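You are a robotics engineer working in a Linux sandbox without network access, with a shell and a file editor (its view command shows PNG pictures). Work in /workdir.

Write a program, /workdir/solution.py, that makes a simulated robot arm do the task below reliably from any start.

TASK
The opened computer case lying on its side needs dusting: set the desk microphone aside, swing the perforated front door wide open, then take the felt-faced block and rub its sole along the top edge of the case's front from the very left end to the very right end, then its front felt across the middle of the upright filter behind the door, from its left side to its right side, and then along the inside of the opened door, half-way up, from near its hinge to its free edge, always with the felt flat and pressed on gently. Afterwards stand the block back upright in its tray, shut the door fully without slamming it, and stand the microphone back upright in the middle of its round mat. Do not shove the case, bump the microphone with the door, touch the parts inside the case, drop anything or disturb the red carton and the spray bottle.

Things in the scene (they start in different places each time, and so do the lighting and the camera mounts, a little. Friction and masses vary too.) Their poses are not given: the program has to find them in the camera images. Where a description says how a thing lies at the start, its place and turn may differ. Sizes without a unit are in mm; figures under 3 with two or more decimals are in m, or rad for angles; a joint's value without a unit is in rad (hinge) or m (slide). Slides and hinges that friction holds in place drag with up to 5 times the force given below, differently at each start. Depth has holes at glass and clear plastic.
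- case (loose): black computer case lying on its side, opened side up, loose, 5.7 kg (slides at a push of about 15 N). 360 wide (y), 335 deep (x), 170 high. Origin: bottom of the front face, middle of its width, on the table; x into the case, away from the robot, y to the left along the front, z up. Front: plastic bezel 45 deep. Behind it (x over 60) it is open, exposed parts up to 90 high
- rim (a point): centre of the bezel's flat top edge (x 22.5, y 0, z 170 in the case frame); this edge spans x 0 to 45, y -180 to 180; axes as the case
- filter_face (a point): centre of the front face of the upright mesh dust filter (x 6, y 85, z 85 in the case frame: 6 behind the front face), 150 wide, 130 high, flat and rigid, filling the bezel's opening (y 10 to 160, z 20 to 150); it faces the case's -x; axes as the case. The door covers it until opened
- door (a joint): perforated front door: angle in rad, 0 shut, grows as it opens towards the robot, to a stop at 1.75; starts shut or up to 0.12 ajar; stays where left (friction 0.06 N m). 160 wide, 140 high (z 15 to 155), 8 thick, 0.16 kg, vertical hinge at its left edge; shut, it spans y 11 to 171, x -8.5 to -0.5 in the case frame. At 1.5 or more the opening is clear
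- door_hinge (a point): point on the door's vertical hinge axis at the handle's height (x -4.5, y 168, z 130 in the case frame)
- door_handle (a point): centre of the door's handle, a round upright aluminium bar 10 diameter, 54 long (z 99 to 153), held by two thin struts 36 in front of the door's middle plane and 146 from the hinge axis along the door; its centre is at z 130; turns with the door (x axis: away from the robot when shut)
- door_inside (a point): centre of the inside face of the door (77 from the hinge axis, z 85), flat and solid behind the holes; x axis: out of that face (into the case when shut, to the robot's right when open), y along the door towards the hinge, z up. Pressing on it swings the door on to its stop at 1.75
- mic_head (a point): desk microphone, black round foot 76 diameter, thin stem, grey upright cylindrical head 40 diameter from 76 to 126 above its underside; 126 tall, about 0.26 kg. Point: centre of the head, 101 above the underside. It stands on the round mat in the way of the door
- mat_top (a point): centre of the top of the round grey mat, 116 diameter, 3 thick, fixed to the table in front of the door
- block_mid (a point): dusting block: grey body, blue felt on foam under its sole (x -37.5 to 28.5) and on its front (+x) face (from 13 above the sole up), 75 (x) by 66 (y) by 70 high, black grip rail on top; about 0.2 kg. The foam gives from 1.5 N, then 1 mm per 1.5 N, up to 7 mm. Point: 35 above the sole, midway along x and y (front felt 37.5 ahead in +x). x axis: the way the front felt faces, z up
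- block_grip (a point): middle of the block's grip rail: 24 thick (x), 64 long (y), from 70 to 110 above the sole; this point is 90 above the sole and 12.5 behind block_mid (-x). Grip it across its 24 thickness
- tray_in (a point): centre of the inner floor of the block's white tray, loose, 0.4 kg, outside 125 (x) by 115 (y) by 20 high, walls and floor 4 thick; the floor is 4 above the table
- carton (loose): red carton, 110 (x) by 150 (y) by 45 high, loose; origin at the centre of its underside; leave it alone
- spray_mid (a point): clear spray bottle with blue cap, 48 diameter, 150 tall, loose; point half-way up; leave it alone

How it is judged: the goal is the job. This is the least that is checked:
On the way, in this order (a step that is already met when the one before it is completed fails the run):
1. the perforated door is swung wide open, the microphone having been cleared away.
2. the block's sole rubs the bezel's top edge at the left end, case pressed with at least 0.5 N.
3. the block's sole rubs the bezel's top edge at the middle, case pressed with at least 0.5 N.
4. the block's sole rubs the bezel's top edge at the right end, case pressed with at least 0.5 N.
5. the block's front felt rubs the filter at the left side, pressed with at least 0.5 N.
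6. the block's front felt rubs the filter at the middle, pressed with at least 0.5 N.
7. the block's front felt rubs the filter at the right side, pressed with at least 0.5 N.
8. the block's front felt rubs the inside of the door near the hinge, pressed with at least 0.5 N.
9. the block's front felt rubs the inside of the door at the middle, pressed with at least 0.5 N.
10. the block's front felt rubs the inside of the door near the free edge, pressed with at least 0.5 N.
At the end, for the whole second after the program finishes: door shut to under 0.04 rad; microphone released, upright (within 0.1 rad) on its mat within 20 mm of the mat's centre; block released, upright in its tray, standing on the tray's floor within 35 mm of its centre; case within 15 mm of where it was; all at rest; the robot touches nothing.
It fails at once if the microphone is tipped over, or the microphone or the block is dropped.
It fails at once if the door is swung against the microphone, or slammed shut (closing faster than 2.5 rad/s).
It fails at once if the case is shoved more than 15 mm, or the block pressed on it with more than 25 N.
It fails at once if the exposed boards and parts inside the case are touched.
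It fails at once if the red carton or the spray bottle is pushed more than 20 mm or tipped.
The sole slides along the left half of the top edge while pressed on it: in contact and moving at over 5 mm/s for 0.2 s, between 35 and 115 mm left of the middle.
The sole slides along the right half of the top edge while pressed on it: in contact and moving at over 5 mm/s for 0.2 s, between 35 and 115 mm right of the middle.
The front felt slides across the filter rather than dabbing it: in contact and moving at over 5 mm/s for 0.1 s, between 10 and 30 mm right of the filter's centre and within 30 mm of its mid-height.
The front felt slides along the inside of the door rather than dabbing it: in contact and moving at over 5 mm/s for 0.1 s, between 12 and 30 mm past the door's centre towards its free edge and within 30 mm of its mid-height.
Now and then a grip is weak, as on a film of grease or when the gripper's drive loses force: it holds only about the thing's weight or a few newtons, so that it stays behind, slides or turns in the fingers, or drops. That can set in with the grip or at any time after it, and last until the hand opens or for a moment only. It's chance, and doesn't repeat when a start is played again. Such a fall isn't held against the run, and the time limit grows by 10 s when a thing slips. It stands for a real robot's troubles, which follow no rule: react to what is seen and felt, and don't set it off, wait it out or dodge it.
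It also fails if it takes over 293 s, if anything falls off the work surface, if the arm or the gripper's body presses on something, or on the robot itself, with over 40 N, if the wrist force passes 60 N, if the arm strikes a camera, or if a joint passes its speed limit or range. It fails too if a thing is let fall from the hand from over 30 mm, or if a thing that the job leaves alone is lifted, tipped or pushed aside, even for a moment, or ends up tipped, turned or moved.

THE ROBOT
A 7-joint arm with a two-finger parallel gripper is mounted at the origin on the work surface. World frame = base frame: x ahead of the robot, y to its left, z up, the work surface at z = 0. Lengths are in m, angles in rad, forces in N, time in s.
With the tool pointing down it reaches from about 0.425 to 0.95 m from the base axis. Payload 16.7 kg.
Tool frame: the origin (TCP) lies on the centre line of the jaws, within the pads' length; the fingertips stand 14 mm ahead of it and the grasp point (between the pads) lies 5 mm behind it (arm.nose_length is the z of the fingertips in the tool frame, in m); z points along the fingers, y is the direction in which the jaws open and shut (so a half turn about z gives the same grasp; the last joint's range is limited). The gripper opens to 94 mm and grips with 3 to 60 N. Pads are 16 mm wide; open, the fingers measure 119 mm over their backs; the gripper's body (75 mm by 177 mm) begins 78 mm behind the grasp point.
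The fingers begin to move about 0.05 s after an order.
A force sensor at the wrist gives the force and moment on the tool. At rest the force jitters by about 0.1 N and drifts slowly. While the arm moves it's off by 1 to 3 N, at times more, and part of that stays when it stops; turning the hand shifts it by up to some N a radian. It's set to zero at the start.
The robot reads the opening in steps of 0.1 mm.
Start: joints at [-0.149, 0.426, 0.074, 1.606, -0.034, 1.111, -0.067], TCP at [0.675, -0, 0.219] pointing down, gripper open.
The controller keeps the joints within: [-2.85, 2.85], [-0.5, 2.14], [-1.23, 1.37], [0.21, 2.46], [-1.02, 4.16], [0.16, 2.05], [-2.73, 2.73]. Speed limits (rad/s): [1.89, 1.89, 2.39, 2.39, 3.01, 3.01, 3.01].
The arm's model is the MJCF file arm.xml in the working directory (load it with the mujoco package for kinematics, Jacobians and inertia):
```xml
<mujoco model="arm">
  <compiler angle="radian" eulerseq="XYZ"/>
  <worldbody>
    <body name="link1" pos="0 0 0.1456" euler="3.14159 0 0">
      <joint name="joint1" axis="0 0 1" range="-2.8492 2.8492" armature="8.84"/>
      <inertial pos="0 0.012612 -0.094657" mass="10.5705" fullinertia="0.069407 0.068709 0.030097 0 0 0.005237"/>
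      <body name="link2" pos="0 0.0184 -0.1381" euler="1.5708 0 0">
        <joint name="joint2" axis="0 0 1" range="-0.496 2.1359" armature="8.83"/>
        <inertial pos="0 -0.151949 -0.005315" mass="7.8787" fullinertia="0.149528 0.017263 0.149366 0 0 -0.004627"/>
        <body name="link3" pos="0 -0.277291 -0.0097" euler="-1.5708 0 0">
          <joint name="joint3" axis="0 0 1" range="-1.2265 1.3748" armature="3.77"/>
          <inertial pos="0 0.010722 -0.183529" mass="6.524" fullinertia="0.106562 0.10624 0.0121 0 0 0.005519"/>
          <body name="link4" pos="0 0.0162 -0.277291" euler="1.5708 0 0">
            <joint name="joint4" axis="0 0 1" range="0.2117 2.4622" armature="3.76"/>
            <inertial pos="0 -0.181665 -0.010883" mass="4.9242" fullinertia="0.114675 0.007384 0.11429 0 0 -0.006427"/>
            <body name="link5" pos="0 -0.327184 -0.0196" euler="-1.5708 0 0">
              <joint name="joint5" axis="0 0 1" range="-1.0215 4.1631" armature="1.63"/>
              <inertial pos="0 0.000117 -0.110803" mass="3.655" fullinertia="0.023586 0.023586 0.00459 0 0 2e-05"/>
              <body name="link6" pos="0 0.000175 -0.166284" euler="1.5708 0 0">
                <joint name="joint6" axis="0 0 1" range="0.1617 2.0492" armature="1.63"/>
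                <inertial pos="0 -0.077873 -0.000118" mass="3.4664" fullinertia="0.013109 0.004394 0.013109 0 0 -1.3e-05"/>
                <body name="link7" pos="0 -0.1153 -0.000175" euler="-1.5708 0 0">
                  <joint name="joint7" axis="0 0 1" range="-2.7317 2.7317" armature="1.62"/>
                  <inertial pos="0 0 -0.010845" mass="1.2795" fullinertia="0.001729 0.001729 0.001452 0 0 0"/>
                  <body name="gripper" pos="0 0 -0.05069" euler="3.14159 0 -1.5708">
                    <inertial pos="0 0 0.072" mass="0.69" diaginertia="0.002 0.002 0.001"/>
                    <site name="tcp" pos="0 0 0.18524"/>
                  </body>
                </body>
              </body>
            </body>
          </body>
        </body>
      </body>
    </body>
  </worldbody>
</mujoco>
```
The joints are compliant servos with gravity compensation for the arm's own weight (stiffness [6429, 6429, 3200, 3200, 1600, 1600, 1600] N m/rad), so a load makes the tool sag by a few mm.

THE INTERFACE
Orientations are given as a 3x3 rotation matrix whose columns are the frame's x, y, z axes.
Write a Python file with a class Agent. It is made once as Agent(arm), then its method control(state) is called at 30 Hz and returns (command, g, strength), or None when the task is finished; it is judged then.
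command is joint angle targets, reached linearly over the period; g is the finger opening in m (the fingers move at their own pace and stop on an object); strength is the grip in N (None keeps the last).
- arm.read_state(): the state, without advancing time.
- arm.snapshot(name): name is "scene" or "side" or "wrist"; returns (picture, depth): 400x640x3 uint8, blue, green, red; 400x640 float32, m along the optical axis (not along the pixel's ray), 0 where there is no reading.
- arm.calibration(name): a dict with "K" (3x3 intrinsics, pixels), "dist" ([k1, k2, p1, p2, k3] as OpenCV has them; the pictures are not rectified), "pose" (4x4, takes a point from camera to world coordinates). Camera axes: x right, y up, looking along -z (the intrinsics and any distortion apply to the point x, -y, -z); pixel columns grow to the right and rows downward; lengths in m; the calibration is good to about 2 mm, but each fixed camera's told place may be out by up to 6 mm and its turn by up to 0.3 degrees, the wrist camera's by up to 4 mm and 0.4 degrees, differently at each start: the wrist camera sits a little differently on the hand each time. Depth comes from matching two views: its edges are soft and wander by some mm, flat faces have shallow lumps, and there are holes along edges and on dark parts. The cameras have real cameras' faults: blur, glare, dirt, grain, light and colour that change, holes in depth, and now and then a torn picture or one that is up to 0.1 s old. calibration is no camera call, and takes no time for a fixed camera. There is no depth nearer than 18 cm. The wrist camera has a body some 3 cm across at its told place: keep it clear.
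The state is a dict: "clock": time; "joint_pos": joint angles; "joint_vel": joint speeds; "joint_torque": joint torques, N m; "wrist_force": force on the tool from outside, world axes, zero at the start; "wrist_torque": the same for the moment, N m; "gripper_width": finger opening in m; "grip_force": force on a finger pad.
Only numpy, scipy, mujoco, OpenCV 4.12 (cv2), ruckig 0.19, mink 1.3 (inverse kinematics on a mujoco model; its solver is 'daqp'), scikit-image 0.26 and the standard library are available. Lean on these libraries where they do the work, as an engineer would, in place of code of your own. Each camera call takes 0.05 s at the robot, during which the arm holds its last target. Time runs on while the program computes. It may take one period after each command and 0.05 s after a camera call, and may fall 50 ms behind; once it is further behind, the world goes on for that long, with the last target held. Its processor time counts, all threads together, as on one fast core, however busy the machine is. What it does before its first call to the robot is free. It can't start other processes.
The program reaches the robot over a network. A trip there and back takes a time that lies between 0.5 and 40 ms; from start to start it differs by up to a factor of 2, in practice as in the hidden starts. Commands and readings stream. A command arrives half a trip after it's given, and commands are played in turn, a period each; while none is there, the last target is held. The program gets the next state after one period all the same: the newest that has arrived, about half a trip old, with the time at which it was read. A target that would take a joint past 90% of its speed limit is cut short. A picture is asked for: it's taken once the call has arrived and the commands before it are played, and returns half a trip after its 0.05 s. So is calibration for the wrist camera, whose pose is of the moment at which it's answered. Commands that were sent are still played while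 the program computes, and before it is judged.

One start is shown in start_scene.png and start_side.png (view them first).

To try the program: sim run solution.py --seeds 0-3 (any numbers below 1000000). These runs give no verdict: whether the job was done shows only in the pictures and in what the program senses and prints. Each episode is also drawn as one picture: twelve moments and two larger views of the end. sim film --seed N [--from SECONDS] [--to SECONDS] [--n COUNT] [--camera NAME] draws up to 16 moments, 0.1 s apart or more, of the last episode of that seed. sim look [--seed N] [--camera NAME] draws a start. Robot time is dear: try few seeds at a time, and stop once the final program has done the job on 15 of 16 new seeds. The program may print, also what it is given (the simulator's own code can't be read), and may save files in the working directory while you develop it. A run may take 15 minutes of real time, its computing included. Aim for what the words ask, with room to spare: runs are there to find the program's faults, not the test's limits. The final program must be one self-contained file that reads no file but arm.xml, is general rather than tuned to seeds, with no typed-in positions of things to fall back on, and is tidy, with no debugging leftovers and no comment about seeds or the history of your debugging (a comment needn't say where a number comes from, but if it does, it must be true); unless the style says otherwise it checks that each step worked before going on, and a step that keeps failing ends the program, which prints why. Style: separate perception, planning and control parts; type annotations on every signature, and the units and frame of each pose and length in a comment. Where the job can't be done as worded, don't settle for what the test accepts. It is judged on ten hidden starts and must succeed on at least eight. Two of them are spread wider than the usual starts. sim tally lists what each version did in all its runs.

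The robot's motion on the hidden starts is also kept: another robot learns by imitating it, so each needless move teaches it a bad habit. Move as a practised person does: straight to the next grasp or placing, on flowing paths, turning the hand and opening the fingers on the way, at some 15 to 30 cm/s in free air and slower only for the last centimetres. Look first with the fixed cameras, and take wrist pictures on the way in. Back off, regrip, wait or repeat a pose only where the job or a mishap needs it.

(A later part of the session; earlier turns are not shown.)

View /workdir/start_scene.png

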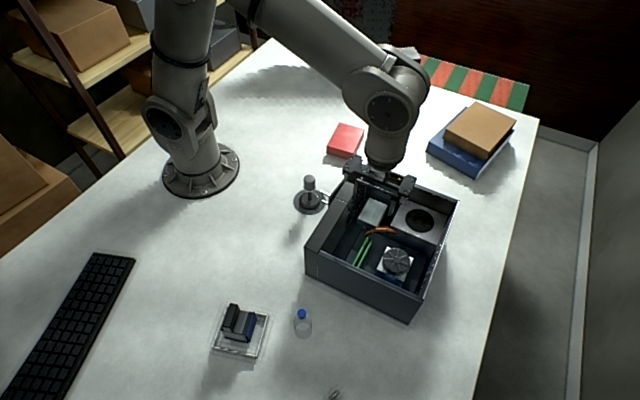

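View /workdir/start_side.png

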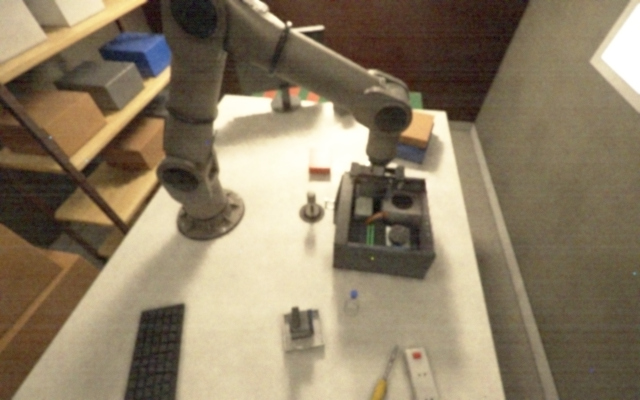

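```bash
cd /workdir; cat > wide.py <<'E'
from solution import *
import itertools,pickle,glob
k=Kinematics();q0=np.array([-0.149,0.426,0.074,1.606,-0.034,1.111,-0.067]);lim=k.model.jnt_range;vl=np.array([1.89,1.89,2.39,2.39,3.01,3.01,3.01])
for cx,cy,cyaw,(bx,by,byaw) in itertools.product([.46,.68],[-.2,.2],[-.3,.3],[(.28,-.36,.9),(.33,.6,-.9)]):
    case=Frame(cx,cy,cyaw);q=q0.copy();pose=k.hand_pose(q);Q=[q];h=Hold()
    def run(path):
        global q,pose
        for p in path: q=k.joints_for(p,q);Q.append(q);pose=p
    go=lambda w:run(plan_path(pose,w))
    try:
        go([Waypoint(case.hand(-.024,.022,.27,np.pi/2),.28)]);m=case.hand(-.12,.07,.118,np.pi/2);go(plan_reach(pose,m,.2))
        go(plan_reach(pose,handle_pose(case,0),.205));run(plan_swing(case,0,[(1.74,1.1)]));b=Frame(bx,by,byaw,.004);go(plan_reach(pose,block_pose(b,h),.205))
        for s in plan_strokes(case): go(plan_block_carry(case,pose,block_pose(s.ready,h))+[Waypoint(block_pose(s.start,h),.06),Waypoint(block_pose(s.end,h),.1)])
        go(plan_block_carry(case,pose,block_pose(b,h)));go(plan_reach(pose,handle_pose(case,1.75),.215));run(plan_swing(case,1.75,[(0,1.1)]));r='ok'
    except StepFailed as e: r=str(e)
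    Q=np.array(Q);mg=np.minimum(Q-lim[:,0],lim[:,1]-Q).min(0);print(cx,cy,cyaw,by,r,mg.round(2),(abs(np.diff(Q,axis=0))*30/vl).max().round(2))
class A:
    def __init__(s,d): s.d=d
    def calibration(s,n): return s.d[n+'_cal']
    def snapshot(s,n): return s.d[n][0]
    def read_state(s): return s.d['state']
for f in sorted(glob.glob('data/cap*')):
    e=Eyes(A(pickle.load(open(f,'rb'))),k.tool_pose);P=e.overview();c=find_case(P);T=without_case(P,c,.06,.02);m=find_microphone(T);b=find_block(T,.004);s=m and plan_microphone_spot(P,c,m)
    print(m and (c.to_local(m.origin)*1000).round(),b is not None,s and (c.to_local(s.origin)*1000).round(),end=' | ')
E
OMP_NUM_THREADS=1 python wide.py; awk 'length>120' solution.py; python -m pyflakes solution.py 2>&1 | head -3; wc -l solution.py
```

```bash
cd /workdir; sed -n 1,520p solution.py
```

```bash
cd /workdir; sed -n '521,900p' solution.py
```

```text
0.46 -0.2 -0.3 -0.36 ok [2.05 0.29 1.22 0.1  0.99 0.54 1.03] 0.52
0.46 -0.2 -0.3 0.6 ok [1.67 0.28 1.22 0.1  0.99 0.57 0.65] 0.52
0.46 -0.2 0.3 -0.36 the hand cannot reach [ 0.264 -0.089  0.127  0.569] [1.38 0.37 0.03 0.03 0.86 0.57 0.56] 3.85
0.46 -0.2 0.3 0.6 the hand cannot reach [ 0.264 -0.089  0.127  0.569] [1.38 0.37 0.03 0.03 0.86 0.57 0.56] 3.85
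0.46 0.2 -0.3 -0.36 ok [1.87 0.2  1.22 0.13 0.99 0.54 1.03] 0.48
0.46 0.2 -0.3 0.6 ok [1.67 0.43 1.22 0.32 0.99 0.61 0.65] 0.48
0.46 0.2 0.3 -0.36 ok [1.74 0.13 1.21 0.04 0.99 0.54 1.03] 0.55
0.46 0.2 0.3 0.6 ok [1.67 0.4  1.22 0.16 0.99 0.57 0.65] 0.51
0.68 -0.2 -0.3 -0.36 ok [2.05 0.48 1.22 0.27 0.99 0.54 1.04] 0.5
0.68 -0.2 -0.3 0.6 ok [1.67 0.59 1.22 0.55 0.99 0.69 0.65] 0.5
0.68 -0.2 0.3 -0.36 ok [2.05 0.49 1.22 0.27 0.99 0.54 0.67] 0.53
0.68 -0.2 0.3 0.6 ok [1.67 0.49 1.22 0.33 0.99 0.63 0.65] 0.53
0.68 0.2 -0.3 -0.36 ok [2.05 0.37 1.22 0.25 0.99 0.54 1.03] 0.45
0.68 0.2 -0.3 0.6 ok [1.67 0.82 1.22 0.73 0.99 0.65 0.65] 0.45
0.68 0.2 0.3 -0.36 ok [2.05 0.35 1.22 0.19 0.99 0.54 1.03] 0.46
0.68 0.2 0.3 0.6 ok [1.67 0.69 1.22 0.54 0.99 0.69 0.65] 0.46
[-118.   50.    0.] True [-191.  -29.    0.] | [-116.   65.    0.] True [-192.  -27.    0.] | [-116.   70.    0.] True [-132.  -77.    0.] | [-112.   48.    0.] True [-160.  -56.    0.] | [-123.   62.    0.] True [-200.  -23.    0.] | [-115.   75.    0.] True [-218.    1.    0.] | [-101.   50.    0.] True [-142.  -68.    0.] | [-114.   55.    0.] True [-192.  -30.    0.] | [-120.   65.    0.] True [-188.  -36.    0.] | [-123.   66.    0.] True [-183.  -36.    0.] | [-97.  51.   0.] True [-174.  -43.    0.] | [-120.   68.    0.] True [-124.  -76.    0.] | [-108.   71.    0.] True [-273.  207.    0.] | [-104.   76.    0.] True [-183.  -38.    0.] | [-117.   73.    0.] True [-127.  -73.    0.] | [-117.   81.    0.] True [-116.  -71.    0.] | [-123.   85.    0.] True [-168.  -48.    0.] | [-110.   58.    0.] True [-145.  -64.    0.] | [-115.   64.    0.] True [-166.  -51.    0.] | [-119.   77.    0.] True [-191.  -29.    0.] | [-120.   71.    0.] True [-201.  -24.    0.] | [-123.   48.    0.] True [-145.  -64.    0.] | [-99.  60.   0.] True [-132. -108.    0.] | [-97.  56.   0.] True [-183.  -36.    0.] |     return np.array([handle_pose(case, angle) for angle, in timed(angles[:, None], np.abs(np.diff(angles)) / rates, 0.6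)])
        yield from self.hand.move(plan_reach(self.hand.pose, handle_pose(self.case, self.door), CLEAR_HEIGHT), HANDLE_OPENING)
        path = plan_swing(self.case, self.door, [(min(self.door, 0.05), 1.1), (min(self.door, 0.012), 0.15), (-0.06, 0.045)])
            things = without_case(np.vstack([self.eyes.overview(), self.eyes.close_up()[::9]]), self.case, self.door, 0.012)
1247 solution.py
```

```text
"""Dust an opened computer case with a felt-faced block.

The file has four parts: perception (pictures to poses), planning (poses to paths),
control (paths to joint targets, guarded by touch) and the job that strings them together.

Units are m, rad, N and s throughout. The world frame is the robot's base frame, with the
table at z = 0. A *hand pose* is the array [x, y, z, yaw] of the TCP in the world with the
fingers pointing down; the jaws open along the heading `yaw` and the wrist camera is on its left.
"""
from __future__ import annotations

from collections import deque
from dataclasses import dataclass
from functools import partial
from typing import Any, Callable, Generator, Iterator, Optional, Sequence

import cv2
import mink
import mujoco
import numpy as np
from scipy import ndimage, optimize, signal
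from scipy.spatial.transform import Rotation

cv2.setNumThreads(1)

Array = np.ndarray
Command = tuple[Array, float, float]  # joint targets (rad), finger opening (m), grip (N)
Steps = Generator[Command, None, Any]  # an action: yields one command per period

PERIOD = 1 / 30  # s

# Case, in m in the case frame (origin under the middle of the front face, x inwards, y left).
CASE_DEPTH, CASE_HALF_WIDTH, CASE_HEIGHT = 0.335, 0.180, 0.170
BEZEL_DEPTH = 0.045
FILTER_CENTRE = np.array([0.006, 0.085, 0.085])
FILTER_HALF_WIDTH = 0.075
HINGE = np.array([-0.0045, 0.168])

# Door, in m in the door frame (origin under the hinge, axes as the case's when shut).
DOOR_LENGTH, DOOR_HALF_THICKNESS, DOOR_TOP = 0.157, 0.004, 0.155
HANDLE = np.array([-0.036, -0.146, 0.130])
HANDLE_DIAMETER, HANDLE_TOP = 0.010, 0.153
DOOR_STOP = 1.75  # rad

# Microphone and mat, in m; heights above the thing's underside.
MIC_HEIGHT, MIC_HEAD_RADIUS, MIC_FOOT_RADIUS = 0.126, 0.020, 0.038
MAT_RADIUS, MAT_THICKNESS = 0.058, 0.003

# Block, in m in the block frame (origin under block_mid, in the sole; x towards the front felt).
BLOCK_HALF_LENGTH, BLOCK_HALF_WIDTH, BLOCK_HEIGHT = 0.0375, 0.033, 0.070
RAIL_X, RAIL_THICKNESS, RAIL_LENGTH, RAIL_TOP = -0.0125, 0.024, 0.064, 0.110
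SOLE_CENTRE_X, FRONT_FELT_CENTRE_Z = -0.0045, 0.0415

# Tray, in m in its own frame (origin under its centre).
TRAY_HALF_SIZE = np.array([0.0625, 0.0575])
TRAY_HEIGHT, TRAY_WALL = 0.020, 0.004

# Hand, in m in the tool frame.
FINGERTIP_Z, SENSOR_Z, FULL_OPENING = 0.014, -0.185, 0.094
MIC_GRIP_HEIGHT, BLOCK_GRIP_HEIGHT = 0.115, 0.088  # m of the TCP above the held thing's underside


class StepFailed(Exception):
    """A step of the job cannot be completed; the text says why."""


@dataclass(frozen=True)
class Frame:
    """An upright frame: origin x, y, z (m) and heading yaw (rad), all in the world frame."""

    x: float
    y: float
    yaw: float = 0.0
    z: float = 0.0

    @property
    def origin(self) -> Array:
        return np.array([self.x, self.y, self.z])

    @property
    def axes(self) -> Array:
        cos, sin = np.cos(self.yaw), np.sin(self.yaw)
        return np.array([[cos, -sin, 0.0], [sin, cos, 0.0], [0.0, 0.0, 1.0]])

    def to_world(self, points: Sequence[float] | Array) -> Array:
        """Points (m) from this frame to the world frame."""
        return np.asarray(points) @ self.axes.T + self.origin

    def to_local(self, points: Sequence[float] | Array) -> Array:
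        """Points (m) from the world frame to this frame."""
        return (np.asarray(points) - self.origin) @ self.axes

    def child(self, x: float = 0.0, y: float = 0.0, yaw: float = 0.0, z: float = 0.0) -> Frame:
        """The frame at x, y, z (m) and yaw (rad) in this one."""
        world = self.to_world([x, y, z])
        return Frame(world[0], world[1], self.yaw + yaw, world[2])

    def hand(self, x: float, y: float, z: float, yaw: float = 0.0) -> Array:
        """The hand pose (world) with the TCP at x, y, z (m) and heading yaw (rad) in this frame."""
        return np.append(self.to_world([x, y, z]), self.yaw + yaw)


def door_frame(case: Frame, angle: float) -> Frame:
    """The door's frame (world) when it stands open by `angle` (rad)."""
    return case.child(HINGE[0], HINGE[1], -angle)


def wrap(angle: float, period: float = 2 * np.pi) -> float:
    """The angle (rad) brought to within half a period of zero."""
    return (angle + period / 2) % period - period / 2


def between(values: Array, low: float, high: float) -> Array:
    return (values > low) & (values < high)


# ======================================== Perception ========================================
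# Everything is found by shape in the depth pictures, since the light and colours vary widely.
# A cloud is an N x 3 array of points in m, in the world frame unless said otherwise.

BLOCK_BOXES = np.array([  # lower and upper corners, m, block frame
    [[-BLOCK_HALF_LENGTH, -BLOCK_HALF_WIDTH, 0.0], [BLOCK_HALF_LENGTH, BLOCK_HALF_WIDTH, BLOCK_HEIGHT]],
    [[RAIL_X - RAIL_THICKNESS / 2, -RAIL_LENGTH / 2, 0.0], [RAIL_X + RAIL_THICKNESS / 2, RAIL_LENGTH / 2, RAIL_TOP]],
])
DOOR_BOXES = np.array([  # leaf, handle bar and upper strut: lower and upper corners, m, door frame
    [[-DOOR_HALF_THICKNESS, -DOOR_LENGTH, 0.015], [DOOR_HALF_THICKNESS, 0.003, DOOR_TOP]],
    [[HANDLE[0] - 0.0045, HANDLE[1] - 0.0045, 0.099], [HANDLE[0] + 0.0045, HANDLE[1] + 0.0045, HANDLE_TOP]],
    [[HANDLE[0], HANDLE[1] - 0.003, HANDLE_TOP - 0.009], [0.0, HANDLE[1] + 0.003, HANDLE_TOP - 0.003]],
])
WORKSPACE = np.array([[0.10, -0.75], [1.15, 0.75]])  # corners of the searched table area, m, world
WRIST_NOISE, OVERVIEW_NOISE = 0.001, 0.003  # m by which the points of a cloud stray
EDGE_LOSS = 0.003  # m by which a top face falls short at each edge in a wrist cloud


class Camera:
    """Turns one camera's depth pictures into clouds."""

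    def __init__(self, arm: Any, name: str) -> None:
        self.arm, self.name = arm, name
        calibration = arm.calibration(name)
        self.told_pose = calibration["pose"]  # 4 x 4, camera to world, at the start
        columns, rows = cv2.initInverseRectificationMap(
            calibration["K"], calibration["dist"], np.eye(3), np.eye(3), (640, 400), cv2.CV_32FC1)
        self.rays = np.dstack([columns, -rows, -np.ones_like(rows)])  # per m of depth, camera frame

    def depth(self) -> Array:
        """A new depth picture (m along the optical axis)."""
        return self.arm.snapshot(self.name)[1]

    def cloud(self, depth: Array, pose: Array, stride: int = 1, smear: float = 0.035) -> Array:
        """The picture's points, taken by `pose` (4 x 4) out of the camera frame. Points are left out
        as smeared over an edge where the depth around them spreads by more than the share `smear`."""
        window = np.ones((3, 3), np.uint8)
        spread = cv2.dilate(depth, window) - cv2.erode(np.where(depth > 0, depth, np.inf), window)
        keep = ((depth > 0) & (spread < smear * np.maximum(depth, 1e-3)))[::stride, ::stride]
        local = self.rays[::stride, ::stride][keep] * depth[::stride, ::stride][keep][:, None]
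        return local @ pose[:3, :3].T + pose[:3, 3]


def fit_plane(points: Array, tolerances: Sequence[float]) -> Array:
    """[a, b, c] of the plane z = a x + b y + c (m), dropping points beyond each tolerance (m) in turn."""
    design = np.column_stack([points[:, :2], np.ones(len(points))])
    plane = np.array([0.0, 0.0, np.median(points[:, 2])])
    for tolerance in tolerances:
        near = np.abs(points[:, 2] - design @ plane) < tolerance
        plane = np.linalg.lstsq(design[near], points[near, 2], rcond=None)[0]
    return plane


def levelled(cloud: Array, pose: Array) -> Array:
    """The camera pose (4 x 4, to world), tilted and raised so that the table in its cloud lies at z = 0."""
    table = cloud[(np.abs(cloud[:, 2]) < 0.015) & in_workspace(cloud)]
    if len(table) < 300:
        return pose
    a, b, c = fit_plane(table, (0.010, 0.005, 0.002))
    pose = pose.copy()
    pose[:3, :3] = Rotation.from_rotvec([-b, a, 0.0]).as_matrix() @ pose[:3, :3]
    pose[2, 3] -= a * pose[0, 3] + b * pose[1, 3] + c
    return pose


def in_workspace(cloud: Array) -> Array:
    """Which points lie on or over the searched table area."""
    return between(cloud[:, 0], *WORKSPACE[:, 0]) & between(cloud[:, 1], *WORKSPACE[:, 1]) & (cloud[:, 2] > -0.02)


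class Grid:
    """Square cells of side `cell` (m) over the rectangle from `low` to `high` (x, y in m)."""

    def __init__(self, low: Array, high: Array, cell: float) -> None:
        self.low, self.cell = np.asarray(low), cell
        self.shape = tuple(np.ceil((np.asarray(high) - low) / cell).astype(int))

    def index(self, points: Array) -> tuple[Array, Array]:
        """Row and column of each point's cell; points outside go to the border."""
        cells = np.clip((points[:, :2] - self.low) / self.cell, 0, np.array(self.shape) - 1).astype(int)
        return cells[:, 0], cells[:, 1]

    def mean(self, points: Array, values: Array | float) -> Array:
        """The mean of the points' values in each cell, 0 in empty ones."""
        flat, size = np.ravel_multi_index(self.index(points), self.shape), int(np.prod(self.shape))
        total = np.bincount(flat, np.broadcast_to(values, flat.shape), size)
        return (total / np.maximum(np.bincount(flat, minlength=size), 1)).reshape(self.shape)

    def centres(self) -> Array:
        """x, y (m) of each cell's centre."""
        return self.low + (np.moveaxis(np.indices(self.shape), 0, -1) + 0.5) * self.cell

    def best_match(self, image: Array, template: Array) -> tuple[Array, float]:
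        """Where (x, y in m) the centred template correlates best with the image, and how well."""
        score = cv2.filter2D(image.astype(np.float32), -1, template.astype(np.float32),
                             borderType=cv2.BORDER_CONSTANT)
        best = np.unravel_index(score.argmax(), self.shape)
        return self.low + (np.array(best) + 0.5) * self.cell, float(score[best])

    def offsets(self, reach: float) -> Array:
        """x, y (m) of the cells of a centred template that extends `reach` (m) each way."""
        steps = np.arange(-round(reach / self.cell), round(reach / self.cell) + 1) * self.cell
        return np.stack(np.meshgrid(steps, steps, indexing="ij"), -1)


def box_distance(points: Array, boxes: Array) -> Array:
    """Signed distance (m) from each point to the union of the boxes, all in one frame."""
    beyond = np.abs(points[:, None] - boxes.mean(1)) - (boxes[:, 1] - boxes[:, 0]) / 2
    return (np.linalg.norm(np.maximum(beyond, 0), axis=2) + np.minimum(beyond.max(2), 0)).min(1)


def thin(points: Array, count: int) -> Array:
    """At most about `count` of the points, evenly picked."""
    return points[::max(1, len(points) // count)]


def fit_frame(points: Array, distance: Callable[[Array], Array], guess: Frame, noise: float) -> tuple[Frame, float]:
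    """Slide and turn `guess` until the points lie on a shape, given as its distance function (m)
    in its own frame. Also returns the share of points within twice `noise` (m) of the shape."""
    def residual(change: Array) -> Array:
        return distance(guess.child(*change).to_local(points))

    fit = optimize.least_squares(residual, np.zeros(3), loss="cauchy", f_scale=noise,
                                 x_scale=[0.003, 0.003, 0.05], ftol=1e-4, max_nfev=25)
    return guess.child(*fit.x), float(np.mean(np.abs(fit.fun) < 2 * noise))


def case_wall_distance(points: Array) -> Array:
    """Signed distance (m) from points in the case frame to the case's outline, seen from above."""
    return box_distance(points[:, :2], np.array([[[0.0, -CASE_HALF_WIDTH], [CASE_DEPTH, CASE_HALF_WIDTH]]]))


def find_case(cloud: Array) -> Optional[Frame]:
    """The case's frame to about 1 cm, from the tops of its walls and bezel."""
    grid = Grid(*WORKSPACE, 0.008)
    tops = grid.mean(cloud[between(cloud[:, 2], CASE_HEIGHT - 0.03, CASE_HEIGHT + 0.012)], 1.0)
    offsets = grid.offsets(0.27)
    flat = np.column_stack([offsets.reshape(-1, 2), np.zeros(offsets[..., 0].size)])
    matches = []
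    for yaw in np.arange(-0.72, 0.73, 0.04):
        local = Frame(0.0, 0.0, yaw).to_local(flat) + [CASE_DEPTH / 2, 0.0, 0.0]
        wall = case_wall_distance(local)
        template = (wall < 0.004) & ((wall > -0.010) | (local[:, 0] < BEZEL_DEPTH))
        centre, score = grid.best_match(tops, template.reshape(offsets.shape[:2]))
        matches.append((score / template.sum(), Frame(*centre, yaw).child(x=-CASE_DEPTH / 2)))
    share, case = max(matches, key=lambda match: match[0])
    return case if share > 0.35 else None


def without_case(cloud: Array, case: Frame, door_angle: float, margin: float) -> Array:
    """The points that stand above the table and more than `margin` (m) from the case and its door."""
    points = cloud[cloud[:, 2] > 0.01]
    beside = case_wall_distance(case.to_local(points)) > margin
    points = points[beside | (points[:, 2] > CASE_HEIGHT + margin)]
    return points[box_distance(door_frame(case, door_angle).to_local(points), DOOR_BOXES) > margin]


def apart_from(cloud: Array, thing: Frame, radius: float) -> Array:
    """The points farther than `radius` (m) from the upright line through the thing."""
    return cloud[np.linalg.norm(cloud[:, :2] - thing.origin[:2], axis=1) > radius]


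def small_things(cloud: Array, low: float, high: float) -> list[Array]:
    """The clouds of the separate, hand-sized things between two heights (m)."""
    points = cloud[between(cloud[:, 2], low, high)]
    grid = Grid(*WORKSPACE, 0.008)
    labels = ndimage.label(grid.mean(points, 1.0), np.ones((3, 3)))[0][grid.index(points)]
    things = [points[labels == label] for label in np.flatnonzero(np.bincount(labels) >= 15)]
    return [thing for thing in things if np.ptp(thing[:, :2], axis=0).max() < 0.17]


def block_distance(points: Array) -> Array:
    """Signed distance (m) from points in the block frame to the block."""
    return box_distance(points, BLOCK_BOXES)


def find_block(things: Array, support: float) -> Optional[Frame]:
    """The frame, to about 1 cm, of the block standing upright at height `support` (m)."""
    best_count, best = 40.0, None
    for thing in small_things(things, support + 0.05, support + 0.16):
        on_body = thing[:, 2] < support + BLOCK_HEIGHT + 0.008
        if on_body.mean() < 0.2 or abs(np.percentile(thing[:, 2], 98) - support - RAIL_TOP) > 0.012:
            continue
        centre = np.percentile(thing[:, :2], [3, 97], axis=0).mean(0)
        fits = [fit_frame(thin(thing, 150), block_distance, Frame(*centre, yaw, support), OVERVIEW_NOISE)
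                for yaw in np.arange(-1, 3) * np.pi / 2]
        block, share = max(fits, key=lambda fit: fit[1])
        if share > 0.6 and share * len(thing) > best_count:
            best_count, best = share * len(thing), block
    return best


def find_microphone(things: Array) -> Optional[Frame]:
    """The frame under the upright microphone to about 1 cm."""
    heads = [thing for thing in small_things(things, 0.055, 0.165)
             if abs(np.percentile(thing[:, 2], 95) - MIC_HEIGHT) < 0.01
             and np.ptp(np.percentile(thing[:, :2], [3, 97], axis=0), axis=0).max() < 2 * MIC_HEAD_RADIUS + 0.015]
    if not heads:
        return None
    head = max(heads, key=len)
    return Frame(*np.median(head[head[:, 2] > MIC_HEIGHT - 0.015, :2], axis=0))


def corrected_mount(camera: Camera, depth: Array, tool: Array, told: Array, opening: float) -> Array:
    """The wrist camera's true pose on the hand, from the `told` one (both 4 x 4, camera to tool).
    The table gives its tilt and height; the fingertips, `opening` (m) apart, give its sideways
    shift. `tool` is 4 x 4, tool to world."""
    mount = np.linalg.inv(tool) @ levelled(camera.cloud(depth, tool @ told, 3), tool @ told)
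    points = camera.cloud(np.where(depth < 0.2, depth, 0), mount, smear=np.inf)  # tool frame
    points = points[between(points[:, 2], 0.0, FINGERTIP_Z) & (np.abs(points[:, 0]) < 0.02)]
    pads = []
    for side in (-1, 1):
        tip = points[np.abs(points[:, 1] - side * opening / 2) < 0.008]
        if len(tip) >= 20:
            face = side * np.percentile(side * tip[:, 1], 35, method="nearest")
            pad = tip[np.abs(tip[:, 1] - face) < 0.001]
            pads.append([np.percentile(pad[:, 0], [3, 97]).mean(), face - side * opening / 2])
    if pads:
        mount[:2, 3] -= np.mean(pads, axis=0)
    return mount


def measure_case(cloud: Array, rough: Frame) -> Optional[Frame]:
    """The case's frame to about 1 mm, from a close view of the bezel's front face and both its ends."""
    points = rough.to_local(cloud)
    points = points[(np.abs(points[:, 0]) < 0.04) & (np.abs(points[:, 1]) < CASE_HALF_WIDTH + 0.03)]
    above_door = between(points[:, 2], DOOR_TOP + 0.004, CASE_HEIGHT - 0.003)
    beside_door = between(points[:, 2], 0.03, CASE_HEIGHT - 0.003) & (points[:, 1] < -0.02)
    top = points[np.abs(points[:, 2] - CASE_HEIGHT) < 0.003]
    if above_door.sum() < 100 or beside_door.sum() < 100 or len(top) < 1000:
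        return None
    face = np.vstack([thin(points[above_door], 400), thin(points[beside_door], 300)])
    line = optimize.least_squares(lambda p: face[:, 0] - p[0] + p[1] * face[:, 1], [np.median(face[:, 0]), 0.0],
                                  loss="cauchy", f_scale=WRIST_NOISE)
    case = rough.child(x=line.x[0], yaw=np.arctan(line.x[1]))
    top = case.to_local(rough.to_world(top))
    right, left = np.percentile(top[top[:, 0] < 0.02, 1], [0.2, 99.8])
    if abs(left - right - 2 * CASE_HALF_WIDTH) > 0.016 or np.median(np.abs(line.fun)) > 0.0015:
        return None
    return case.child(y=(left + right) / 2)


def measure_door(cloud: Array, case: Frame, noise: float) -> Optional[float]:
    """The door's angle (rad), from a cloud whose points stray by about `noise` (m)."""
    points = case.to_local(cloud[between(cloud[:, 2], 0.02, DOOR_TOP + noise)])
    reach = np.linalg.norm(points[:, :2] - HINGE, axis=1)
    points = case.to_world(thin(points[between(reach, 0.05, DOOR_LENGTH) & (points[:, 0] < -2 * noise)], 400))
    if len(points) < 30:
        return None

    def support(angle: float, tolerance: float) -> float:
        distance = box_distance(door_frame(case, angle).to_local(points), DOOR_BOXES)
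        return float(np.mean(np.exp(-0.5 * (distance / tolerance) ** 2)))

    rough = max(np.arange(0.0, DOOR_STOP + 0.05, 0.04), key=lambda angle: support(angle, 0.005))
    fine = max(rough + np.arange(-0.04, 0.04, 0.003), key=lambda angle: support(angle, noise))
    return float(np.clip(fine, 0.0, DOOR_STOP)) if support(fine, 2 * noise) > 0.25 else None


def measure_front(cloud: Array, rough: Frame) -> Optional[tuple[Frame, float]]:
    """The case's frame and the door's angle (rad); the handle settles the case's sideways place."""
    case = measure_case(cloud, rough)
    angle = None if case is None else measure_door(cloud, case, WRIST_NOISE)
    if angle is None:
        return None
    door = door_frame(case, angle)
    points = door.to_local(cloud[between(cloud[:, 2], HANDLE_TOP - 0.007, HANDLE_TOP + 0.004)])
    strut = points[between(points[:, 0], HANDLE[0] - 0.008, -0.012) & (np.abs(points[:, 1] - HANDLE[1]) < 0.015)]
    if len(strut) >= 30:
        case = case.child(y=np.percentile(strut[:, 1], [10, 50, 90]).mean() - HANDLE[1])
    return case, angle


def find_disc(points: Array, inside: Array, around: Array, reach: float, radius: float) -> tuple[Array, float]:
    """Centre (x, y in m) and matched share of a disc of `radius` (m) within `reach` (m) of `around`
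    (x, y in m). `inside` is 1 for a point that looks like the disc and -1 for one that does not."""
    grid = Grid(around - reach - radius, around + reach + radius, 0.002)
    near = np.abs(points[:, :2] - around).max(1) < reach + radius
    template = np.linalg.norm(grid.offsets(radius), axis=2) <= radius
    centre, score = grid.best_match(grid.mean(points[near], inside[near]), template)
    return centre, score / template.sum()


def measure_microphone(cloud: Array, around: Array, reach: float) -> Optional[Frame]:
    """The frame under the upright microphone within `reach` (m) of `around` (x, y in m, world)."""
    on_top = between(cloud[:, 2], MIC_HEIGHT - 0.004, MIC_HEIGHT + MAT_THICKNESS + 0.004)
    centre, share = find_disc(cloud, np.where(on_top, 1.0, -1.0), around, reach, MIC_HEAD_RADIUS)
    top = cloud[on_top & (np.linalg.norm(cloud[:, :2] - centre, axis=1) < MIC_HEAD_RADIUS + 0.003)]
    if share < 0.5:
        return None
    return Frame(*np.percentile(top[:, :2], [4, 96], axis=0).mean(0), z=np.median(top[:, 2]) - MIC_HEIGHT)


def measure_mat(cloud: Array, microphone: Frame) -> Optional[Frame]:
    """The frame on top of the mat on which the microphone stands, from the mat's step above the table."""
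    low = cloud[cloud[:, 2] < 0.02]
    distance = np.linalg.norm(low[:, :2] - microphone.origin[:2], axis=1)
    table = np.median(low[between(distance, 0.08, 0.11), 2])
    raised_share = np.clip((low[:, 2] - table) / MAT_THICKNESS, 0.0, 1.0)
    centre, share = find_disc(low, 2 * raised_share - 1, microphone.origin[:2], 0.04, MAT_RADIUS)
    return Frame(*centre, z=MAT_THICKNESS) if share > 0.2 else None


def fit_rectangle(points: Array, rough: Frame, swing: float) -> tuple[Frame, Array]:
    """Frame and side lengths (m) of the smallest rectangle about the points that is turned by at
    most `swing` (rad) from `rough`."""
    def outline(turn: float) -> Array:
        return np.percentile(rough.child(yaw=turn).to_local(points)[:, :2], [1, 99], axis=0)

    turns = np.arange(-swing, swing, 0.015)
    areas = ndimage.gaussian_filter1d([np.prod(np.ptp(outline(turn), axis=0)) for turn in turns], 2.0)
    turn = turns[np.argmin(areas)]
    return rough.child(yaw=turn).child(*outline(turn).mean(0)), np.ptp(outline(turn), axis=0)


def measure_block(cloud: Array, rough: Frame) -> Optional[Frame]:
    """The upright block's frame to about 1 mm, from a close view of the tops of its body and rail."""
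    near = cloud[np.linalg.norm(cloud[:, :2] - rough.origin[:2], axis=1) < 0.07]
    near = near[between(near[:, 2] - rough.z, BLOCK_HEIGHT - 0.01, RAIL_TOP + 0.01)]
    on_body = near[:, 2] - rough.z < BLOCK_HEIGHT + 0.01
    if on_body.sum() < 200:
        return None
    sole = np.median(near[on_body, 2]) - BLOCK_HEIGHT
    body = near[np.abs(near[:, 2] - sole - BLOCK_HEIGHT) < 0.003]
    rail = near[np.abs(near[:, 2] - sole - RAIL_TOP) < 0.003]
    if len(rail) < 100:
        return None
    block, size = fit_rectangle(thin(np.vstack([body, rail]), 1500), Frame(rough.x, rough.y, rough.yaw, sole), 0.8)
    rail_centre = np.percentile(block.to_local(rail)[:, :2], [3, 97], axis=0).mean(0)
    turn = round(np.arctan2(-rail_centre[1], -rail_centre[0]) / (np.pi / 2)) * np.pi / 2
    if np.abs(np.sort(size) - [2 * BLOCK_HALF_WIDTH, 2 * BLOCK_HALF_LENGTH]).max() > 0.008:
        return None
    block = block.child(yaw=turn)
    return block.child(x=np.percentile(block.to_local(rail)[:, 0], [3, 97]).mean() - RAIL_X)


def measure_tray(cloud: Array, block: Frame) -> Optional[Frame]:
    """The frame on the floor of the tray in which the block stands, from the tops of its walls."""
    def wall_distance(points: Array) -> Array:
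        half = TRAY_HALF_SIZE - TRAY_WALL / 2
        return box_distance(points[:, :2], np.array([[-half, half]]))

    walls = cloud[between(cloud[:, 2], TRAY_HEIGHT - 0.007, TRAY_HEIGHT + 0.004)]
    local = block.to_local(walls)
    walls = thin(walls[(np.linalg.norm(local[:, :2], axis=1) < 0.105) & (block_distance(local) > 0.003)], 500)
    if len(walls) < 60:
        return None
    start = Frame(block.x, block.y, block.yaw, TRAY_WALL)
    fits = [fit_frame(walls, wall_distance, guess, 0.002) for guess in (start, fit_rectangle(walls, start, 0.8)[0])]
    tray, share = max(fits, key=lambda fit: fit[1])
    return tray if share > 0.5 else None


@dataclass(frozen=True)
class Hold:
    """How the block sits in the hand, in the frame under the TCP that faces as the hand does."""

    shift: float = 0.0  # m of the block's middle to the left of the TCP
    height: float = BLOCK_GRIP_HEIGHT  # m of the TCP above the sole
    roll: float = 0.0  # rad about the direction of the jaws


def measure_hold(cloud: Array, hand: Array) -> Optional[Hold]:
    """The hold at hand pose `hand` (world), from the part of the block's top beside the front finger."""
    points = Frame(hand[0], hand[1], hand[3], hand[2]).to_local(cloud)
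    points = points[between(points[:, 0], RAIL_THICKNESS / 2 + 0.005, 0.042) & (np.abs(points[:, 1]) < 0.06)
                    & between(points[:, 2], -0.05, 0.0)]
    if len(points) < 150:
        return None
    a, b, c = fit_plane(points, (0.02, 0.005, 0.002))
    top = points[np.abs(points[:, 2] - points[:, :2] @ [a, b] - c) < 0.002]
    if len(top) < 100:
        return None
    edge = np.percentile(top[:, 1], 98) + EDGE_LOSS
    return Hold(edge - BLOCK_HALF_WIDTH, BLOCK_HEIGHT - a * top[:, 0].mean() - c, np.arctan(b))


class Eyes:
    """The three cameras, as sources of clouds."""

    def __init__(self, arm: Any, tool_pose: Callable[[Array], Array]) -> None:
        self.arm, self.tool_pose = arm, tool_pose
        self.fixed = [Camera(arm, "scene"), Camera(arm, "side")]
        self.wrist = Camera(arm, "wrist")
        self.told_mount = np.linalg.inv(self.tool()) @ self.wrist.told_pose  # 4 x 4, camera to tool
        self.mount = self.told_mount

    def tool(self) -> Array:
        """The tool's present pose (4 x 4, tool to world)."""
        return self.tool_pose(self.arm.read_state()["joint_pos"])

    def overview(self) -> Array:
        """The table as the two fixed cameras see it."""
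        clouds = []
        for camera in self.fixed:
            depth = camera.depth()
            cloud = camera.cloud(depth, levelled(camera.cloud(depth, camera.told_pose, 4), camera.told_pose))
            clouds.append(cloud[in_workspace(cloud)])
        return np.vstack(clouds)

    def close_up(self, correct_mount: bool = False) -> Array:
        """What the wrist camera sees. Correcting its mount needs the table and the open fingers in view."""
        depth, tool = self.wrist.depth(), self.tool()
        if correct_mount:
```

```text
            opening = self.arm.read_state()["gripper_width"]
            self.mount = corrected_mount(self.wrist, depth, tool, self.told_mount, opening)
        return self.wrist.cloud(depth, tool @ self.mount)


# ========================================= Planning =========================================
# A path is an N x 4 array of hand poses (world), one for each period.

FREE_SPEED, CARRY_SPEED, NEAR_SPEED = 0.28, 0.24, 0.05  # m/s
CLEAR_HEIGHT = 0.205  # m, world: with the TCP this high the fingertips pass over everything
CARRY_HEIGHT = CASE_HEIGHT + BLOCK_GRIP_HEIGHT + 0.04  # m, world: the same for the held block
SLOW_ZONE = 0.024  # m before a surface over which a held thing is brought in slowly
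DOWN = np.array([0.0, 0.0, -1.0, 0.0])  # world; directions are padded to a hand pose's length
TURN_RADIUS = 0.17  # m of travel that take as long as turning the hand by 1 rad
POSE_SCALE = np.array([1.0, 1.0, 1.0, TURN_RADIUS])


@dataclass(frozen=True)
class Waypoint:
    pose: Array  # hand pose, world
    speed: float  # m/s on the way to it
    rounding: float = 0.0  # m before and after it over which the corner is cut


def plan_path(start: Array, waypoints: Sequence[Waypoint], smoothing: float = 0.45) -> Array:
    """A path from rest to rest through the waypoints, its speed changes spread over `smoothing` (s)."""
    corners = [start] + [waypoint.pose for waypoint in waypoints]
    lengths = np.maximum(np.linalg.norm(np.diff(corners, axis=0) * POSE_SCALE, axis=1), 1e-9)
    poses, speeds = [start], []
    for i, waypoint in enumerate(waypoints):
        if waypoint.rounding == 0 or i + 1 == len(waypoints):
            poses.append(waypoint.pose)
            speeds.append(waypoint.speed)
            continue
        room_before = np.linalg.norm((poses[-1] - waypoint.pose) * POSE_SCALE)
        room_after = lengths[i + 1] / (2 if waypoints[i + 1].rounding else 1)
        entry = waypoint.pose + (corners[i] - waypoint.pose) * min(waypoint.rounding, room_before) / lengths[i]
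        leave = waypoint.pose + (corners[i + 2] - waypoint.pose) * min(waypoint.rounding, room_after) / lengths[i + 1]
        for s in np.linspace(0, 1, 9):
            poses.append((1 - s) ** 2 * entry + 2 * s * (1 - s) * waypoint.pose + s ** 2 * leave)
            speeds.append((1 - s) * waypoint.speed + s * waypoints[i + 1].speed)
    return timed(np.array(poses), np.linalg.norm(np.diff(poses, axis=0) * POSE_SCALE, axis=1) / speeds, smoothing)


def timed(values: Array, durations: Array, smoothing: float) -> Array:
    """One row a period, running through the rows of `values` with `durations` (s) between them."""
    times = np.append(0.0, np.cumsum(durations))
    window = signal.windows.hann(round(smoothing / PERIOD) + 2)[1:-1]
    ticks = np.arange(2 - len(window), np.ceil(times[-1] / PERIOD) + len(window)) * PERIOD
    return np.column_stack([np.convolve(np.interp(ticks, times, axis), window / window.sum(), "valid")
                            for axis in values.T])


def at_height(pose: Array, z: float) -> Array:
    """The hand pose with its TCP at height z (m, world)."""
    return np.array([pose[0], pose[1], z, pose[3]])


def raised(pose: Array, rise: float) -> Array:
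    """The hand pose moved up by `rise` (m)."""
    return at_height(pose, pose[2] + rise)


def heading(yaw: float) -> Array:
    """The level direction (world) at `yaw` (rad)."""
    return np.array([np.cos(yaw), np.sin(yaw), 0.0, 0.0])


def plan_hop(start: Array, goal: Array, height: float, speed: float) -> list[Waypoint]:
    """An arch from one hand pose to another (world), crossing with the TCP at `height` (m) or more."""
    ends = (start, goal) if np.linalg.norm((goal - start)[[0, 1, 3]] * POSE_SCALE[[0, 1, 3]]) > 0.004 else ()
    corners = [Waypoint(at_height(end, height), speed, min(0.08, 0.6 * (height - end[2])))
               for end in ends if end[2] < height - 0.003]
    return corners + [Waypoint(goal, speed, 0.015)]


def plan_reach(start: Array, goal: Array, height: float) -> list[Waypoint]:
    """An arch as plan_hop's that brings the open fingers down around something, slowly at the end."""
    return plan_hop(start, raised(goal, 0.012), height, FREE_SPEED)[:-1] + [
        Waypoint(raised(goal, 0.012), 0.22), Waypoint(goal, NEAR_SPEED)]


def plan_microphone_carry(start: Array, goal: Array) -> list[Waypoint]:
    """A low glide from one hand pose to just above another (world). It is high enough that a
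    microphone which slides out stands free under the fingertips, and is not dragged over."""
    height = MIC_HEIGHT + FINGERTIP_Z + MAT_THICKNESS + 0.008
    return [Waypoint(at_height(start, height), 0.12, 0.012), Waypoint(at_height(goal, height), 0.18, 0.015)]


def handle_pose(case: Frame, angle: float) -> Array:
    """The hand pose that holds the handle, jaws along the door, with the door at `angle` (rad)."""
    return door_frame(case, angle).hand(HANDLE[0], HANDLE[1], HANDLE[2] - 0.003, np.pi / 2)


def plan_swing(case: Frame, start: float, legs: Sequence[tuple[float, float]]) -> Array:
    """The handle's path from door angle `start` (rad) through legs of (angle in rad, rate in rad/s)."""
    angles, rates = np.transpose(legs)
    angles = np.append(start, angles)
    return np.array([handle_pose(case, angle) for angle, in timed(angles[:, None], np.abs(np.diff(angles)) / rates, 0.6)])


def clear_of_the_work(case: Frame, places: Array) -> Array:
    """Whether a microphone at each place (x, y, z in m, world) is out of the door's and the block's way."""
    local = case.to_local(places)
    return (local[..., 1] < -0.07) | (np.linalg.norm(local[..., :2] - HINGE, axis=-1) > 0.27)


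def plan_microphone_spot(cloud: Array, case: Frame, start: Frame) -> Optional[Frame]:
    """The nearest place on the table, clear of the work, that the microphone can glide to from `start`."""
    grid = Grid(*WORKSPACE, 0.008)
    others = apart_from(cloud[between(cloud[:, 2], 0.013, CASE_HEIGHT + 0.01)], start, MIC_FOOT_RADIUS + 0.012)
    counts = np.zeros(grid.shape, int)
    np.add.at(counts, grid.index(others), 1)
    room = ndimage.distance_transform_edt(counts < 2) * grid.cell - MIC_FOOT_RADIUS  # m around the foot
    places = np.column_stack([grid.centres().reshape(-1, 2), np.zeros(room.size)])
    places = places[clear_of_the_work(case, places) & (case.to_local(places)[:, 0] < -0.09) & (room.ravel() > 0.025)
                    & between(np.linalg.norm(places, axis=1), 0.33, 0.8)]
    for share in np.linspace(0.3, 0.9, 7):
        places = places[room[grid.index(start.origin + share * (places - start.origin))] > 0]
    if len(places) == 0:
        return None
    cramped = np.maximum(0.05 - room[grid.index(places)], 0) + np.maximum(0.40 - np.linalg.norm(places, axis=1), 0)
    return Frame(*places[np.argmin(np.linalg.norm(places - start.origin, axis=1) + 3 * cramped), :2])


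def block_pose(block: Frame, hold: Hold) -> Array:
    """The hand pose (world) at which the block, held as given, has the frame `block`."""
    return block.hand(RAIL_X, -hold.shift, hold.height)


def on_rim(case: Frame, y: float) -> Frame:
    """The block's frame when it stands on the bezel, `y` (m) to the left of the middle."""
    return case.child(BEZEL_DEPTH / 2 - SOLE_CENTRE_X / 2, y, z=CASE_HEIGHT)


def in_front_of_filter(case: Frame, pose: Array) -> bool:
    """Whether the hand pose (world) is over the corner between the filter and the open door."""
    x, y, _ = case.to_local(pose[:3])
    return -0.2 < x < -0.035 and 0.0 < y < HINGE[1]


def plan_block_carry(case: Frame, start: Array, goal: Array) -> list[Waypoint]:
    """The way for the held block between two hand poses (world), first off any face it is against."""
    way = []
    felt = (start + (BLOCK_HALF_LENGTH - RAIL_X) * heading(start[3]))[:3]
    gap = min(-case.to_local(felt)[0], door_frame(case, DOOR_STOP).to_local(felt)[0])
    if in_front_of_filter(case, start) and start[2] < CASE_HEIGHT and gap < 0.015:
        start = raised(start - 0.03 * heading(start[3]), 0.004)
        way = [Waypoint(start, 0.15, 0.02)]
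    stays_low = (np.linalg.norm((goal - start)[:2]) < 0.025
                 or in_front_of_filter(case, start) and in_front_of_filter(case, goal))
    return way + plan_hop(start, goal, goal[2] if stays_low else CARRY_HEIGHT, CARRY_SPEED)


@dataclass(frozen=True)
class Stroke:
    """A straight rub, as frames of the block (world)."""

    name: str
    ready: Frame  # in free air, from where the felt is brought on
    start: Frame  # the felt just meets the surface
    end: Frame  # likewise
    into: Array  # direction into the surface, world
    force: float  # N
    speed: float  # m/s


def plan_strokes(case: Frame) -> list[Stroke]:
    """The rubs along the top edge, across the filter and along the inside of the open door."""
    left, right = on_rim(case, CASE_HALF_WIDTH - 0.010), on_rim(case, 0.010 - CASE_HALF_WIDTH)
    rim = Stroke("top edge", left.child(z=SLOW_ZONE), left, right, DOWN, 4.5, 0.12)

    sole = FILTER_CENTRE[2] - 0.038  # m: the block's middle just below half-way up, the felt's just above
    middle = case.child(FILTER_CENTRE[0] - BLOCK_HALF_LENGTH, FILTER_CENTRE[1], z=sole)
    half_run = FILTER_HALF_WIDTH - BLOCK_HALF_WIDTH - 0.004
    mesh = Stroke("filter", middle.child(-0.032, half_run - 0.006), middle.child(y=half_run),
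                  middle.child(y=-half_run), heading(middle.yaw), 4.0, 0.06)

    at_hinge = door_frame(case, DOOR_STOP).child(DOOR_HALF_THICKNESS + BLOCK_HALF_LENGTH, yaw=np.pi, z=sole)
    near, far = BLOCK_HALF_WIDTH + 0.007, DOOR_LENGTH - BLOCK_HALF_WIDTH + 0.008
    door = Stroke("inside of the door", at_hinge.child(-0.028, near + 0.012), at_hinge.child(y=near),
                  at_hinge.child(y=far), heading(at_hinge.yaw), 3.6, 0.06)
    return [rim, mesh, door]


class Kinematics:
    """Converts between joint angles and the tool's pose."""

    def __init__(self) -> None:
        self.model = mujoco.MjModel.from_xml_path("arm.xml")
        self.data = mujoco.MjData(self.model)
        self.configuration = mink.Configuration(self.model)
        self.reach = mink.FrameTask("tcp", "site", position_cost=1.0, orientation_cost=0.5)
        self.posture = mink.PostureTask(self.model, cost=[0.0, 0.0, 0.003, 0.0, 0.0, 0.0, 0.0], gain=0.02)
        self.posture.set_target(np.zeros(self.model.nq))
        self.limits = [mink.ConfigurationLimit(self.model, min_distance_from_limits=0.03)]

    def tool_pose(self, joints: Array) -> Array:
        """The 4 x 4 pose (tool to world, m) at these joint angles (rad)."""
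        self.data.qpos[:] = joints
        mujoco.mj_kinematics(self.model, self.data)
        pose = np.eye(4)
        pose[:3, :3], pose[:3, 3] = self.data.site("tcp").xmat.reshape(3, 3), self.data.site("tcp").xpos
        return pose

    def hand_pose(self, joints: Array) -> Array:
        """The hand pose (world) at these joint angles (rad)."""
        tool = self.tool_pose(joints)
        return np.append(tool[:3, 3], np.arctan2(tool[1, 1], tool[0, 1]))

    def joints_for(self, pose: Array, near: Array) -> Array:
        """Joint angles (rad), close to `near`, that put the hand at `pose` (world)."""
        turn = mink.SO3.from_rpy_radians(np.pi, 0.0, pose[3] + np.pi / 2)
        self.reach.set_target(mink.SE3.from_rotation_and_translation(turn, pose[:3]))
        self.configuration.update(near)
        for _ in range(2):
            velocity = mink.solve_ik(self.configuration, [self.reach, self.posture], PERIOD, "daqp",
                                     damping=1e-7, limits=self.limits)
            self.configuration.integrate_inplace(velocity, PERIOD)
        if np.linalg.norm(self.reach.compute_error(self.configuration)) > 0.01:
            raise StepFailed(f"the hand cannot reach {np.round(pose, 3)}")
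        return self.configuration.q


# ========================================== Control ==========================================

COLLISION_FORCE = 20.0  # N
RIGID_CREEP, SOFT_CREEP = 0.007, 0.015  # m/s at which a hard foot and the felt meet a surface
FELT_LEVER = BLOCK_GRIP_HEIGHT - FRONT_FELT_CENTRE_Z - SENSOR_Z  # m from the wrist sensor down to the front felt


class Mishap(Exception):
    """Something went wrong that another try may put right; the text says what."""


class Hand:
    """Moves the hand along paths, watching the wrist sensor and the fingers meanwhile."""

    def __init__(self, kinematics: Kinematics, state: dict[str, Any]) -> None:
        self.kinematics, self.state = kinematics, state
        self.joints = np.array(state["joint_pos"])  # last target, rad
        self.pose = kinematics.hand_pose(self.joints)  # last target, world
        self.velocity = np.zeros(4)  # change of the target over the last period
        self.opening, self.grip = FULL_OPENING, 20.0  # m, N
        self.held_width: Optional[float] = None  # m, while something is held
        self.needs_firm_grip = False  # whether a lasting loss of grip force counts as a mishap
        self.weak_periods = 0  # how long the pads have pressed with less than they should
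        self.wrenches: deque[Array] = deque(maxlen=30)  # force (N) and moment (N m), world
        self.baseline = np.zeros(6)  # what the sensor reads without contact

    def sense(self, state: dict[str, Any]) -> None:
        """Take in the newest state."""
        self.state = state
        self.wrenches.append(np.concatenate([state["wrist_force"], state["wrist_torque"]]))
        self.weak_periods = self.weak_periods + 1 if self.holding and not self.gripping_firmly else 0

    def tare(self, samples: int = 5) -> None:
        """Take the last readings as those without contact."""
        self.baseline = np.median(list(self.wrenches)[-samples:], axis=0)

    def wrench(self) -> Array:
        """The contact force (N) and moment (N m) on the hand, world axes."""
        return np.mean(list(self.wrenches)[-2:], axis=0) - self.baseline

    def load(self) -> Array:
        """The contact force (N, world, padded) on the held thing. Its level part is worked out from
        the moment, which is far less noisy than the force."""
        wrench = self.wrench()
        return np.array([-wrench[4] / FELT_LEVER, wrench[3] / FELT_LEVER, wrench[2], 0.0])

    @property
    def width(self) -> float:
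        """The gap between the fingers (m)."""
        return self.state["gripper_width"]

    @property
    def holding(self) -> bool:
        return self.held_width is not None

    @property
    def feels_empty(self) -> bool:
        """Whether the thing that was held seems to have left the pads."""
        return self.state["grip_force"] < 0.3 or self.width < self.held_width - 0.002

    @property
    def gripping_firmly(self) -> bool:
        return self.state["grip_force"] > 0.85 * self.grip

    def command(self, pose: Array) -> Command:
        """The command that takes the hand to `pose` (world) over the next period."""
        self.joints = self.kinematics.joints_for(pose, self.joints)
        self.pose, self.velocity = pose, pose - self.pose
        return self.joints, self.opening, self.grip

    def stay(self, periods: int) -> Steps:
        for _ in range(periods):
            yield self.command(self.pose)

    def brake(self) -> Steps:
        """Come to rest at about 2 m/s^2; a descent stops at once, as a fallen thing may stand below."""
        velocity = at_height(self.velocity, max(self.velocity[2], 0.0))
        periods = int(np.linalg.norm(velocity * POSE_SCALE) / (2.0 * PERIOD ** 2))
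        for i in range(periods):
            yield self.command(self.pose + velocity * (periods - i) / (periods + 1))

    def step(self, pose: Array, force_limit: float = COLLISION_FORCE) -> Steps:
        """One period's move to `pose` (world), unless the grip fails or the force passes the limit (N)."""
        if np.linalg.norm(self.wrench()[:3]) > force_limit:
            back = -self.velocity
            for share in (1.0, 1.0, 0.6, 0.3):
                yield self.command(self.pose + share * back)
            raise Mishap("the hand ran into something")
        if self.holding and self.feels_empty:
            yield from self.brake()
            yield from self.stay(4)
            if self.feels_empty:
                self.held_width = None
            raise Mishap("it slipped in the fingers" if self.holding else "it slipped out of the fingers")
        if self.needs_firm_grip and self.weak_periods * PERIOD > 0.5:
            yield from self.brake()
            raise Mishap("the grip went weak")
        yield self.command(pose)

    def move(self, waypoints: Sequence[Waypoint], opening: Optional[float] = None) -> Steps:
        """Move through free air, setting the fingers to `opening` (m) as the hand nears its highest."""
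        path = plan_path(self.pose, waypoints)
        self.tare(15)
        for pose in path:
            if opening is not None and pose[2] > path[:, 2].max() - 0.05:
                self.opening = opening
            yield from self.step(pose)

    def land(self, way: Sequence[Waypoint], contact: Array, direction: Array, force: float, creep: float) -> Steps:
        """Follow `way`, then bring the held thing in along `direction` (world), at `creep` (m/s) around
        the hand pose `contact` (world) where it should meet a surface, until it presses with `force` (N)."""
        path = plan_path(self.pose, [*way, Waypoint(contact - 0.002 * direction, 4 * creep),
                                     Waypoint(contact + 0.010 * direction, creep)])
        distance = np.linalg.norm(path[:, :3] - contact[:3], axis=1)
        slow_from, near_from = (np.flatnonzero(distance[:distance.argmin()] > zone).max(initial=0)
                                for zone in (SLOW_ZONE, 0.004))
        self.tare(15)
        for i, pose in enumerate(path):
            if i == slow_from:
                self.tare(30)
            if i >= slow_from and -self.load() @ direction > (force if i >= near_from else force + 2.5):
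                return
            yield from self.step(pose)
        raise Mishap("no surface was felt where one should be")

    def rub(self, stroke: Stroke) -> Steps:
        """Slide along the stroke from the present contact, keeping the felt pressed on with its force."""
        end = self.pose + np.append(stroke.end.origin - stroke.start.origin, 0.0)
        give, loads = 0.0, []  # m further into the surface; N, world
        for pose in plan_path(self.pose, [Waypoint(end, stroke.speed)], 0.35):
            loads.append(self.load())
            give = np.clip(give + 0.0015 * (stroke.force + loads[-1] @ stroke.into) * PERIOD, -0.0007, 0.004)
            yield from self.step(pose + give * stroke.into, 12.0)
        if np.linalg.norm(ndimage.uniform_filter1d(loads, 7, axis=0), axis=1).min() < 1.2:
            raise Mishap("the felt lost touch on the way")

    def swing(self, path: Array, feel_from: int) -> Steps:
        """Lead the handle along its path, yielding along the door. From step `feel_from` on, stop when
        the door meets resistance, and return whether it did."""
        give, resistance = np.zeros(4), None  # m, world; N across the door
        for i, pose in enumerate(path):
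            force = np.append(self.wrench()[:3], 0.0)
            along, across = force @ heading(pose[3]), force @ heading(pose[3] + np.pi / 2)
            give += heading(pose[3]) * 0.0004 * (along - np.clip(along, -1.5, 1.5)) * PERIOD
            if i == feel_from:
                resistance = across
            if resistance is not None and across - resistance > 2.5:
                return True
            yield from self.step(pose + give)
        return False

    def close(self, grip: float) -> Steps:
        """Close the fingers with `grip` (N) until they stop."""
        self.opening, self.grip = 0.0, grip
        widths = [self.width]
        for _ in range(40):
```

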